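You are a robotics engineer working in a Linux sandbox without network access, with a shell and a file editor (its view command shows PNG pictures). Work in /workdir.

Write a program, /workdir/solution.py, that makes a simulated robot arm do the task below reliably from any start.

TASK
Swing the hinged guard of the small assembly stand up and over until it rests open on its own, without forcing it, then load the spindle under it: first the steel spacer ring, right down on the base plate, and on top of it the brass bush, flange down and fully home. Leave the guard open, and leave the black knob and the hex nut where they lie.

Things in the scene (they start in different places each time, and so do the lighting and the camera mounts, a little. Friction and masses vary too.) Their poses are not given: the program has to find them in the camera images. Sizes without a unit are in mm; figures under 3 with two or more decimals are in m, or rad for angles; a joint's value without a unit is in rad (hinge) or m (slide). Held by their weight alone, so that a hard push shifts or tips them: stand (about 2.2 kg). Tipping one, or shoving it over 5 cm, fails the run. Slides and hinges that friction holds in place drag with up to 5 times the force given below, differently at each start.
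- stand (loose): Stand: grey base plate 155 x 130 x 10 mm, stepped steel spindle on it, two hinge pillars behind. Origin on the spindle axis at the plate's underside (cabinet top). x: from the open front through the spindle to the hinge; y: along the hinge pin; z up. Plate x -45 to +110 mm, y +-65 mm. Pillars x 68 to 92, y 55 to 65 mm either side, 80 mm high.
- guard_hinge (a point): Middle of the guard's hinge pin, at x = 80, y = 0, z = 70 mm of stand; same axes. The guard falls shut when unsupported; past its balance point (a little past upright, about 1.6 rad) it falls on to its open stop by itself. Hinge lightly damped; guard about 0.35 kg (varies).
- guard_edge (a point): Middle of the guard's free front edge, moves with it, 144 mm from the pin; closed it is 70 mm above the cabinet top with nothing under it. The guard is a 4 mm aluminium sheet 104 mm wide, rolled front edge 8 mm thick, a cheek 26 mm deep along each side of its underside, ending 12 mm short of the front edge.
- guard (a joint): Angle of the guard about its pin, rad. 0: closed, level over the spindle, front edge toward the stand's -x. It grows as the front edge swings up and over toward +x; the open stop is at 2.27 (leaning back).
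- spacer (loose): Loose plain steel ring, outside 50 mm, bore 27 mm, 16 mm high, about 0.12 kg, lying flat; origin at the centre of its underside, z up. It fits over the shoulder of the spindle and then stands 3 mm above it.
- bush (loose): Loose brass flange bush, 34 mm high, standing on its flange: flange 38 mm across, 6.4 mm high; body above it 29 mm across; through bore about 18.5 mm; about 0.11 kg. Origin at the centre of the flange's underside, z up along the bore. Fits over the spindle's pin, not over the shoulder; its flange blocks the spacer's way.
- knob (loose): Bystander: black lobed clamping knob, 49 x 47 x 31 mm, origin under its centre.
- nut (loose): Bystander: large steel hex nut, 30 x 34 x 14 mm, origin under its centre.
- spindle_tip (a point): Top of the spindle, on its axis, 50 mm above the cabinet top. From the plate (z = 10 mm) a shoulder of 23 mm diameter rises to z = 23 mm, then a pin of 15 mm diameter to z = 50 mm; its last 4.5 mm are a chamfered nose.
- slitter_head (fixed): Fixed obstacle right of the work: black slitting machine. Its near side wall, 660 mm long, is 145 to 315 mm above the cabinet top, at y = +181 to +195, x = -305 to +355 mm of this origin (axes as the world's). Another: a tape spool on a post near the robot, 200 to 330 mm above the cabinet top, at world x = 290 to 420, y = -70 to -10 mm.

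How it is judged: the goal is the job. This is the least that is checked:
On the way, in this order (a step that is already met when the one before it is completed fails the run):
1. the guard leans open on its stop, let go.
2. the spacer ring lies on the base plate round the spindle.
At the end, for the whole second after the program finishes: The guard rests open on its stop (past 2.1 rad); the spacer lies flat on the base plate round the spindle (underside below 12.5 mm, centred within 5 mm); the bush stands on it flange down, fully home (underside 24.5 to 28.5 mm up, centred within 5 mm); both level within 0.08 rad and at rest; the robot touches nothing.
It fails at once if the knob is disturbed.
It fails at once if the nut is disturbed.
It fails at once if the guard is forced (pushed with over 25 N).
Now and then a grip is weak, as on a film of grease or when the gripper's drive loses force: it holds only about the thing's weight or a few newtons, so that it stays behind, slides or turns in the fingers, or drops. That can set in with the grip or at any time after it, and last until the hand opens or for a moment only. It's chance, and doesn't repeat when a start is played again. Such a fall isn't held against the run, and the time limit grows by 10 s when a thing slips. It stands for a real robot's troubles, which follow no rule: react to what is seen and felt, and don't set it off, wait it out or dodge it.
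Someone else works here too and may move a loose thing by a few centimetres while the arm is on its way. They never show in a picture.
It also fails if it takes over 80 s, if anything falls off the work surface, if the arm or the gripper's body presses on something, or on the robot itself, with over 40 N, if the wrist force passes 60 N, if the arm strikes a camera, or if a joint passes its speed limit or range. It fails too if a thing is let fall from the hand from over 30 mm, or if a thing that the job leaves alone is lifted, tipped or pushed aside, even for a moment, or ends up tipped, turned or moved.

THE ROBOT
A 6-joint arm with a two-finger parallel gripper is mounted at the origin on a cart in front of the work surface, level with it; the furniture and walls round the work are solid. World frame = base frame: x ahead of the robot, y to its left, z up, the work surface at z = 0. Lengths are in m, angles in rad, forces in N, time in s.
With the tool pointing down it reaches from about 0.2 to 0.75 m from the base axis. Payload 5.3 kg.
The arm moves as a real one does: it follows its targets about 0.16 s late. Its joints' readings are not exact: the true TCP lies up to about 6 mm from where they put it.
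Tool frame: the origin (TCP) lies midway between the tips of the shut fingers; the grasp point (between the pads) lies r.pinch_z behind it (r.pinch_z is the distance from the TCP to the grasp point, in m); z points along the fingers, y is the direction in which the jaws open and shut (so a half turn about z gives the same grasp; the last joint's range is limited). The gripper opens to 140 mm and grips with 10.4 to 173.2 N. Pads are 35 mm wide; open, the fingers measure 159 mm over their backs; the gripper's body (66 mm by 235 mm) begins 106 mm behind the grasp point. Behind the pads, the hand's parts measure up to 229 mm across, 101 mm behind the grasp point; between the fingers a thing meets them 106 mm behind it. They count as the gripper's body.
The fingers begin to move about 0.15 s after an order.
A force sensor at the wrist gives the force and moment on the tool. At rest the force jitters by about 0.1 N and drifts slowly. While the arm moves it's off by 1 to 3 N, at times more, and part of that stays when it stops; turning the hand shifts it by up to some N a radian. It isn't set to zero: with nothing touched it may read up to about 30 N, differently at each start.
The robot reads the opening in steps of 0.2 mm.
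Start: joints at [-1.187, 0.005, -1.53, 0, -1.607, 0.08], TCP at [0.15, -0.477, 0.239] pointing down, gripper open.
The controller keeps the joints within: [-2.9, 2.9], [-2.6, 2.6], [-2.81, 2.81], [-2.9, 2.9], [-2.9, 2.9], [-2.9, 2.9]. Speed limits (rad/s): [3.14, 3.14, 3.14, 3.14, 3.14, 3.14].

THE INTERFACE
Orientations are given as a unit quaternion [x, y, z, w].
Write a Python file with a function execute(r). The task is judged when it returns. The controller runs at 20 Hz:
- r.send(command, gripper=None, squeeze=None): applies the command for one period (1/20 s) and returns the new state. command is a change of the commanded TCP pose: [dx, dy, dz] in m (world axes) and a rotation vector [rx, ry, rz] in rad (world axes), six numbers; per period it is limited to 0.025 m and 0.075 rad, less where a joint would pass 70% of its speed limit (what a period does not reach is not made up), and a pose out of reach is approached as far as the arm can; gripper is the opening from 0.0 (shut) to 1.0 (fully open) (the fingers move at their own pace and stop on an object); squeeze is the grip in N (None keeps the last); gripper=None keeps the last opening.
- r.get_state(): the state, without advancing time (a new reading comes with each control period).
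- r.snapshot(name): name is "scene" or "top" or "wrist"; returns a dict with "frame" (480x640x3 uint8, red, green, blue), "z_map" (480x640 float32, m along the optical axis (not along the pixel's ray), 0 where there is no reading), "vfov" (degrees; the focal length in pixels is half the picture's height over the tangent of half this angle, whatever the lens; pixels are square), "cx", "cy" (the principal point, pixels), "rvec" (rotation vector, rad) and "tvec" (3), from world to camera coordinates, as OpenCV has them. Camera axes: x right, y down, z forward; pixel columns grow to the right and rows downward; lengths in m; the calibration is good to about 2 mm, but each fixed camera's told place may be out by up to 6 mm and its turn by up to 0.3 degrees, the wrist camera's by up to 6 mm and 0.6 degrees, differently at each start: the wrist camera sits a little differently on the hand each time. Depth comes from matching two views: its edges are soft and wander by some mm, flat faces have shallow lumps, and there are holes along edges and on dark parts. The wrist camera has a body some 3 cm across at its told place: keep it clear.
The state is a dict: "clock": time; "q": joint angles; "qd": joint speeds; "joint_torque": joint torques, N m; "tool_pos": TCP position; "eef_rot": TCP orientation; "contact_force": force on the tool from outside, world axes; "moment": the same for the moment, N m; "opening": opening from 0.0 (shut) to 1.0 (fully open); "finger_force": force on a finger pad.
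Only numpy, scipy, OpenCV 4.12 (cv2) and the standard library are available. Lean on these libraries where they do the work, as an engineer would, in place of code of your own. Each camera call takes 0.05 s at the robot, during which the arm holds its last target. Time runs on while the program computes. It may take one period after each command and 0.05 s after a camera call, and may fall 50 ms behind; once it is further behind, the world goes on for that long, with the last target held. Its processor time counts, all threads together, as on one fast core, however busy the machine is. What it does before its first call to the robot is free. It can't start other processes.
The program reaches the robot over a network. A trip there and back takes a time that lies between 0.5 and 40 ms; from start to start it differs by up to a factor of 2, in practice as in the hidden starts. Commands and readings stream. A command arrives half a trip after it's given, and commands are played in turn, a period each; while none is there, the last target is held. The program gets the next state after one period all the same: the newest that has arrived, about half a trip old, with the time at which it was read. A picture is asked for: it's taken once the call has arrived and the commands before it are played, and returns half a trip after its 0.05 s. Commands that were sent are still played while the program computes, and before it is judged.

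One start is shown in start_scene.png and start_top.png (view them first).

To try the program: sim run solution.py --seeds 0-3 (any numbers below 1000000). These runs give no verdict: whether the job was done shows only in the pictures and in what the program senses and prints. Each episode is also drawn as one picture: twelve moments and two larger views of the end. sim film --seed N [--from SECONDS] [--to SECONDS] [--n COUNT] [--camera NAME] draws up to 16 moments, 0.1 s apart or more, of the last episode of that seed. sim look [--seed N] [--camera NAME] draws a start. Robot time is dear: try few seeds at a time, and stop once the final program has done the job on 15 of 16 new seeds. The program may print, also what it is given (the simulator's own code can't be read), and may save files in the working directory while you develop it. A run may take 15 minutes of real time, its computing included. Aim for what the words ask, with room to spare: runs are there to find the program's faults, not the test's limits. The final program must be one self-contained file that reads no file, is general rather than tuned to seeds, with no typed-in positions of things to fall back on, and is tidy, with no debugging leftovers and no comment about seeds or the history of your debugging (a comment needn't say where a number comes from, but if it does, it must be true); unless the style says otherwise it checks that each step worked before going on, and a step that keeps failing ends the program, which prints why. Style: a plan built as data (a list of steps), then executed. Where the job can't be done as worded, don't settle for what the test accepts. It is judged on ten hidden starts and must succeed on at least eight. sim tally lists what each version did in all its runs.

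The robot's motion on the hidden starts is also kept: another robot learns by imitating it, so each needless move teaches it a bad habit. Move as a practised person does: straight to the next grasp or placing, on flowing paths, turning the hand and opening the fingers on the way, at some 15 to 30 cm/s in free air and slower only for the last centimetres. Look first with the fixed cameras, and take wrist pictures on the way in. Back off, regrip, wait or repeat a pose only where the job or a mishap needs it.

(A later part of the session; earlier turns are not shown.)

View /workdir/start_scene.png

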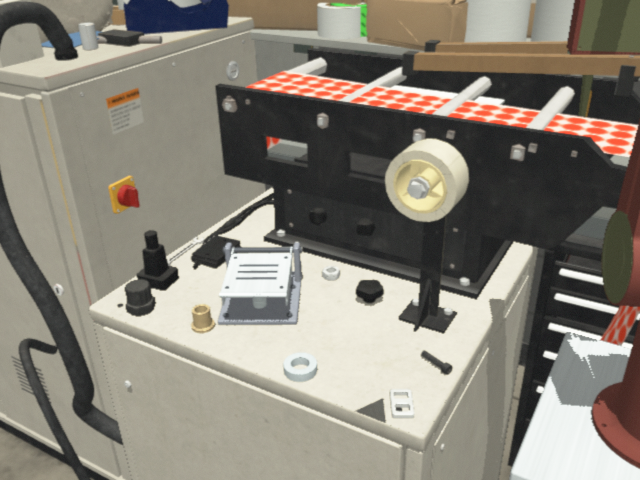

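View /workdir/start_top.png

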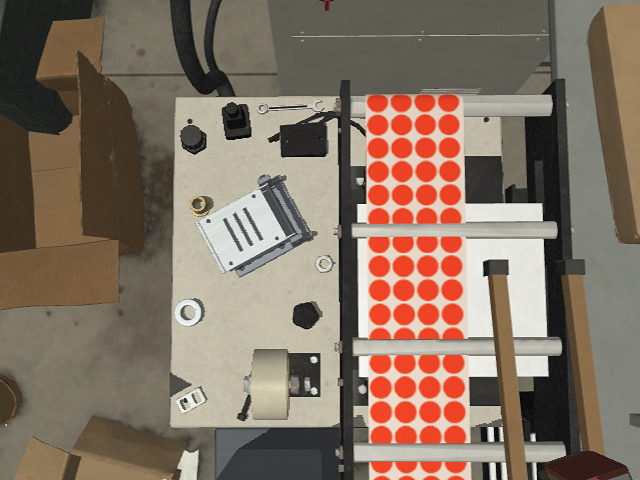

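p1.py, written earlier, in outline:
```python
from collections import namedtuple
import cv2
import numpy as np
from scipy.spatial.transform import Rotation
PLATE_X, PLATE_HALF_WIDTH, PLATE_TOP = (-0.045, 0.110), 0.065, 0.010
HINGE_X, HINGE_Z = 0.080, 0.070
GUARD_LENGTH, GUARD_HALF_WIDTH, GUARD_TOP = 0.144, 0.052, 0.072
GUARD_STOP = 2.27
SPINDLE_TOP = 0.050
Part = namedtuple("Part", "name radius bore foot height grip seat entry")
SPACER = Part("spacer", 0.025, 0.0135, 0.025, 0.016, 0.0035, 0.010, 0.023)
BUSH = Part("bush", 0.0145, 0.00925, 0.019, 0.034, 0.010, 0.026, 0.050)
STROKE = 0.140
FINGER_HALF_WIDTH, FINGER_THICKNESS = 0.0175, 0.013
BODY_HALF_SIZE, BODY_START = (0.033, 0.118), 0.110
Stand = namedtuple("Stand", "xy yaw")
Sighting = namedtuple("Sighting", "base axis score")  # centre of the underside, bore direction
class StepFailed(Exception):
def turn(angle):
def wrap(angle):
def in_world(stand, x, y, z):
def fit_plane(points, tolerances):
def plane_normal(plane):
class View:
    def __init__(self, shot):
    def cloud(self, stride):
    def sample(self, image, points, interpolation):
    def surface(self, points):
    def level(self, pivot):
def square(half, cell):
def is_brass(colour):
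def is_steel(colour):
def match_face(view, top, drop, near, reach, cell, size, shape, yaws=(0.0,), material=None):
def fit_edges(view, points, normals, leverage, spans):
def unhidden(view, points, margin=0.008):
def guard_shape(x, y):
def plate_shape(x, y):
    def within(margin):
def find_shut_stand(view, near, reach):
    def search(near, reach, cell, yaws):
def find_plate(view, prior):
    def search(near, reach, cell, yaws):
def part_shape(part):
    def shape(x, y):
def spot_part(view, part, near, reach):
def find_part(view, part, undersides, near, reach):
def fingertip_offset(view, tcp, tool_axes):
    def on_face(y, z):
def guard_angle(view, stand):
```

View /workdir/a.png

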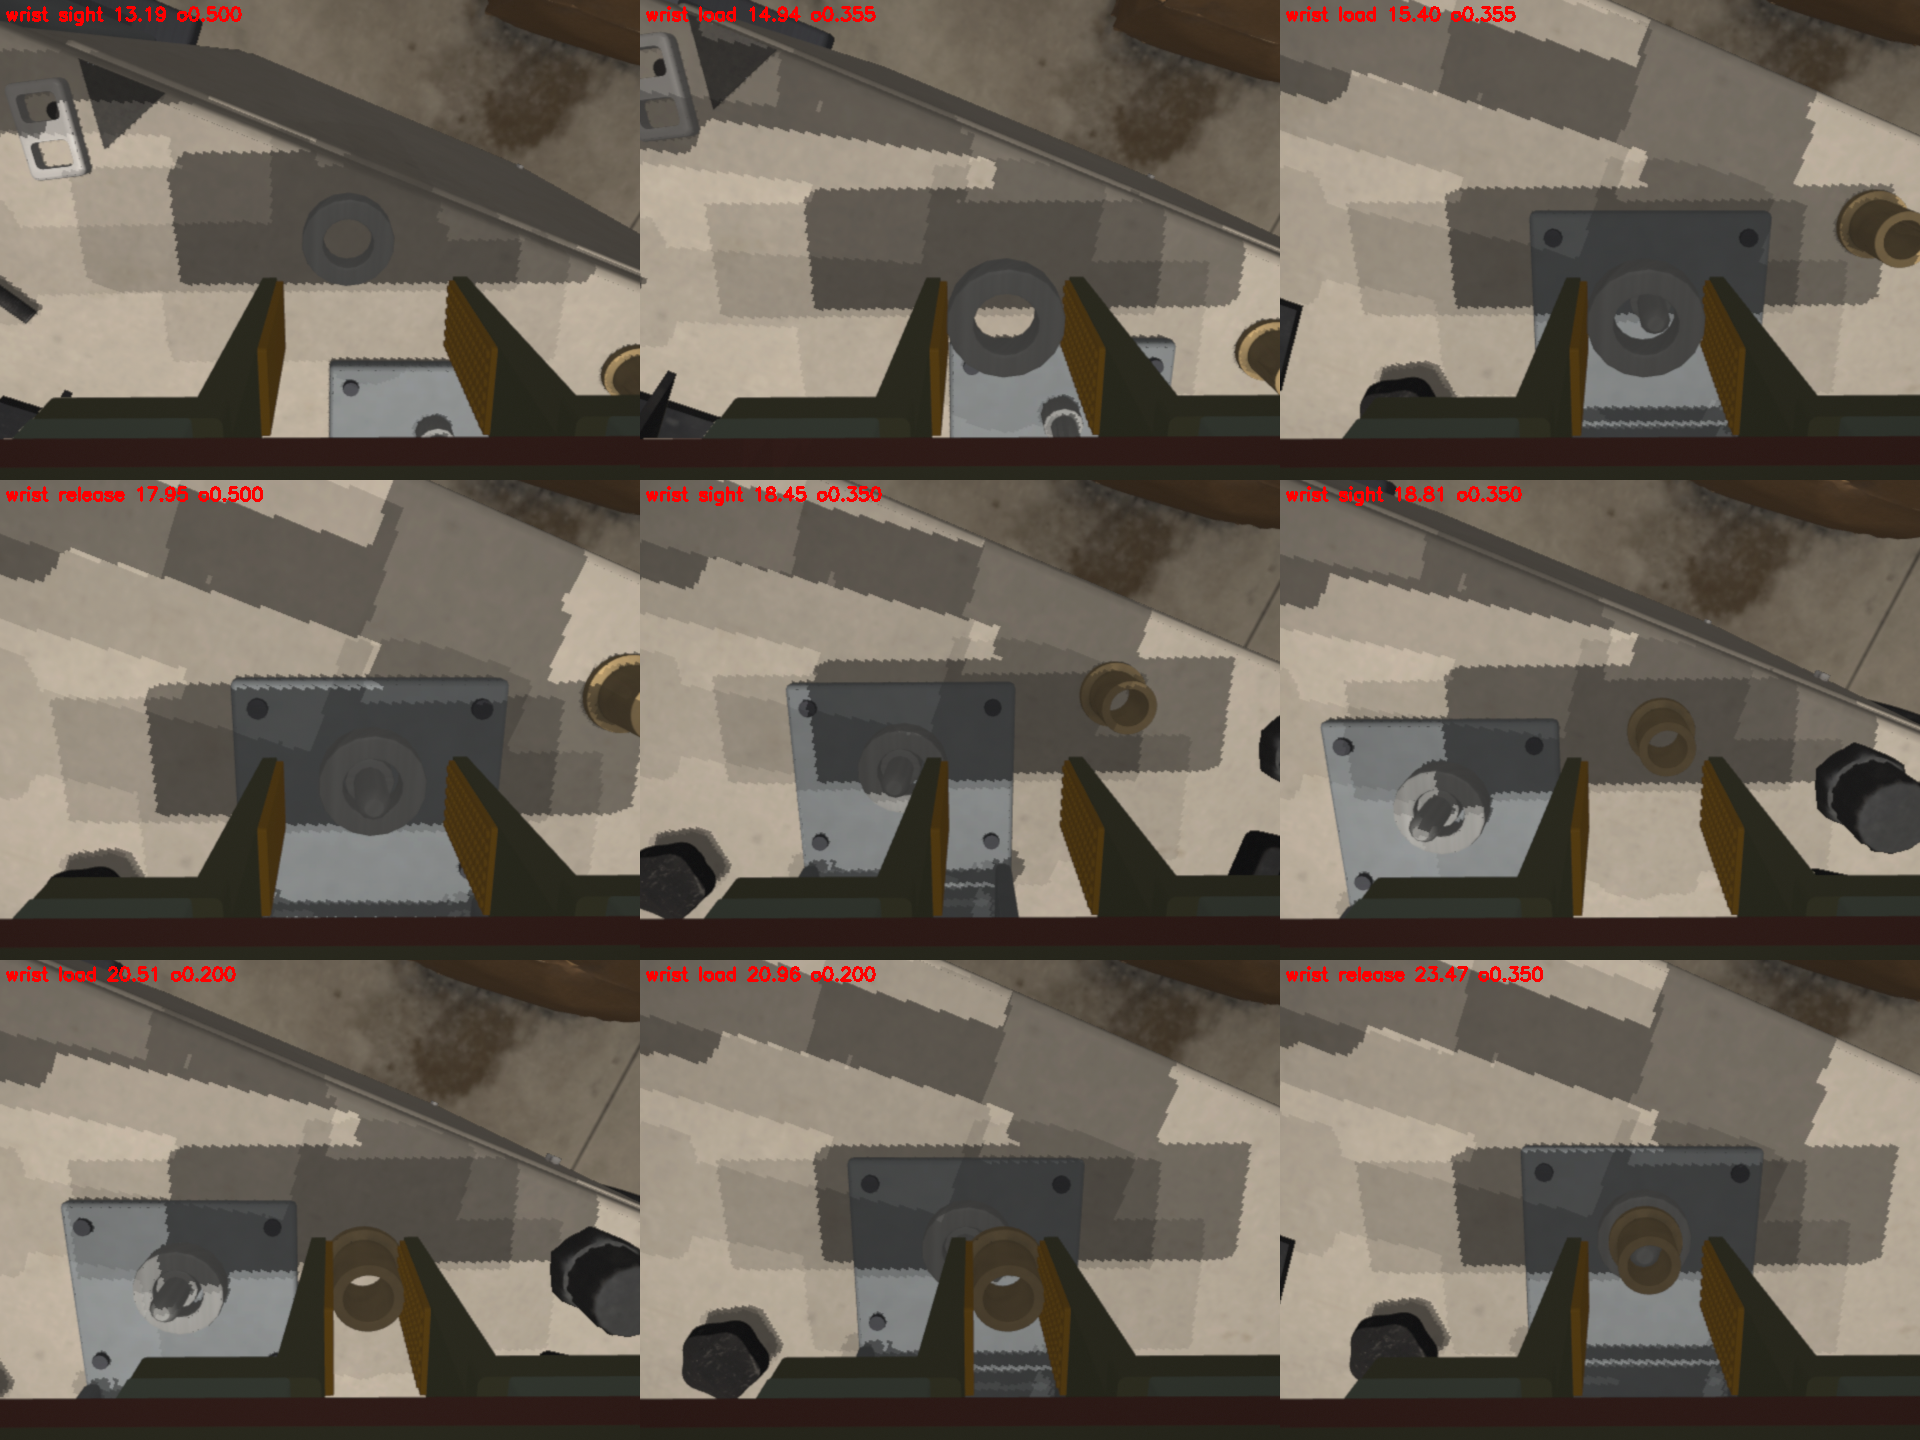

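```bash
cd /workdir; cat > rv.py <<'E'
import pickle,numpy as np
def views(f,M):
    log,pics=pickle.load(open(f,'rb'));mount,err=pickle.load(open(f+'m','rb'));out=[]
    for t,w,s in pics:
        v=M.View(w);v.tag=t;v.state=s
        if t.startswith('wrist') and len(out)>2:
            ta=v.axes@mount[0].T;tcp=v.eye-ta@mount[1];v.eye=v.eye-ta@err;fl=v.level(tcp);v.tcp=tcp-(0,0,fl);v.tool_axes=ta
        out.append(v)
    return out
def px(v,P):
    l=(P-v.eye)@v.axes;return l[...,:2]/l[...,2:]*v.focal+v.centre
E
cat > t5.py <<'E'
import p1,rv,cv2
from p1 import *
mf=p1.match_face;sc=[]
def m(*a,**k):o=mf(*a,**k);sc.append(round(o[0],2));return o
p1.match_face=m
ims=[]
for f,st,ids in(('d/r_27104.pk',Stand(np.array([.578,.015]),-1.19),(7,8,15,17)),('d/r_51563.pk',Stand(np.array([.571,.018]),-.95),(6,8,10,11))):
  V=rv.views(f,p1)
  for i,v in enumerate(V):
    if i<3:continue
    s=find_plate(v,st);print(i,v.tag,sc[-1],s and (s.xy.round(4),round(s.yaw,3)))
    if i in ids and s:
        c=rv.px(v,np.r_[s.xy,.03]).astype(int)-45;im=cv2.resize(cv2.convertScaleAbs(v.colour[c[1]:c[1]+90,c[0]:c[0]+90,::-1],alpha=1.6),None,fx=5,fy=5,interpolation=2)
        a=np.linspace(0,6.28,24)
        for r,z in((.0075,.0455),(.0115,.023),(.0115,.01),(0,.05)):
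            for p in rv.px(v,np.c_[s.xy[0]+r*np.cos(a),s.xy[1]+r*np.sin(a),z+0*a]):cv2.circle(im,tuple(((p-c+.5)*5).astype(int)),1,(0,0,255),-1)
        ims.append(im)
while len(ims)<8:ims.append(ims[0]*0)
cv2.imwrite('a.png',np.vstack([np.hstack(ims[:4]),np.hstack(ims[4:])]))
E
python3 t5.py
```

View /workdir/a.png

```text
3 wrist swing_guard 0.66 (array([ 0.5835, -0.    ]), np.float64(-1.204))
4 wrist swing_guard 0.78 (array([ 5.851e-01, -2.000e-04]), np.float64(-1.196))
5 wrist resting_angle 0.65 (array([ 0.5947, -0.0313]), np.float64(-1.198))
6 wrist resting_angle 0.87 (array([ 0.5827, -0.0008]), np.float64(-1.195))
7 wrist draw_stand_forward 0.88 (array([ 0.5817, -0.0006]), np.float64(-1.191))
8 wrist draw_stand_forward 0.9 (array([0.5736, 0.0248]), np.float64(-1.192))
9 wrist resting_angle 0.87 (array([0.5748, 0.0226]), np.float64(-1.192))
10 wrist sight 0.8 (array([0.5747, 0.0241]), np.float64(-1.189))
11 wrist sight 0.39 (array([0.5742, 0.0242]), np.float64(-1.193))
12 wrist load 0.27 None
13 wrist load 0.83 (array([0.5743, 0.0235]), np.float64(-1.192))
14 wrist release 0.78 (array([0.5741, 0.0237]), np.float64(-1.193))
15 wrist sight 0.89 (array([0.5742, 0.0232]), np.float64(-1.193))
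16 wrist sight 0.75 (array([0.5753, 0.0236]), np.float64(-1.192))
17 wrist load 0.8 (array([0.5753, 0.0236]), np.float64(-1.192))
18 wrist load 0.84 (array([0.5742, 0.0236]), np.float64(-1.188))
19 wrist release 0.88 (array([0.5741, 0.0236]), np.float64(-1.194))
3 wrist swing_guard 0.67 (array([0.5722, 0.0186]), np.float64(-0.966))
4 wrist swing_guard 0.78 (array([0.5732, 0.0189]), np.float64(-0.959))
5 wrist resting_angle 0.66 (array([ 0.5924, -0.0106]), np.float64(-0.965))
6 wrist sight 0.88 (array([0.5694, 0.0216]), np.float64(-0.958))
7 wrist sight 0.78 (array([0.5718, 0.0186]), np.float64(-0.957))
8 wrist load 0.76 (array([0.5714, 0.0187]), np.float64(-0.954))
9 wrist load 0.81 (array([0.5707, 0.0183]), np.float64(-0.953))
10 wrist release 0.77 (array([0.5707, 0.0185]), np.float64(-0.954))
11 wrist sight 0.6 (array([0.5691, 0.0208]), np.float64(-0.952))
12 wrist sight 0.31 (array([0.5846, 0.0266]), np.float64(-0.945))
13 wrist load 0.26 None
14 wrist load 0.87 (array([0.5705, 0.018 ]), np.float64(-0.951))
15 wrist release 0.87 (array([0.5705, 0.0182]), np.float64(-0.954))
```

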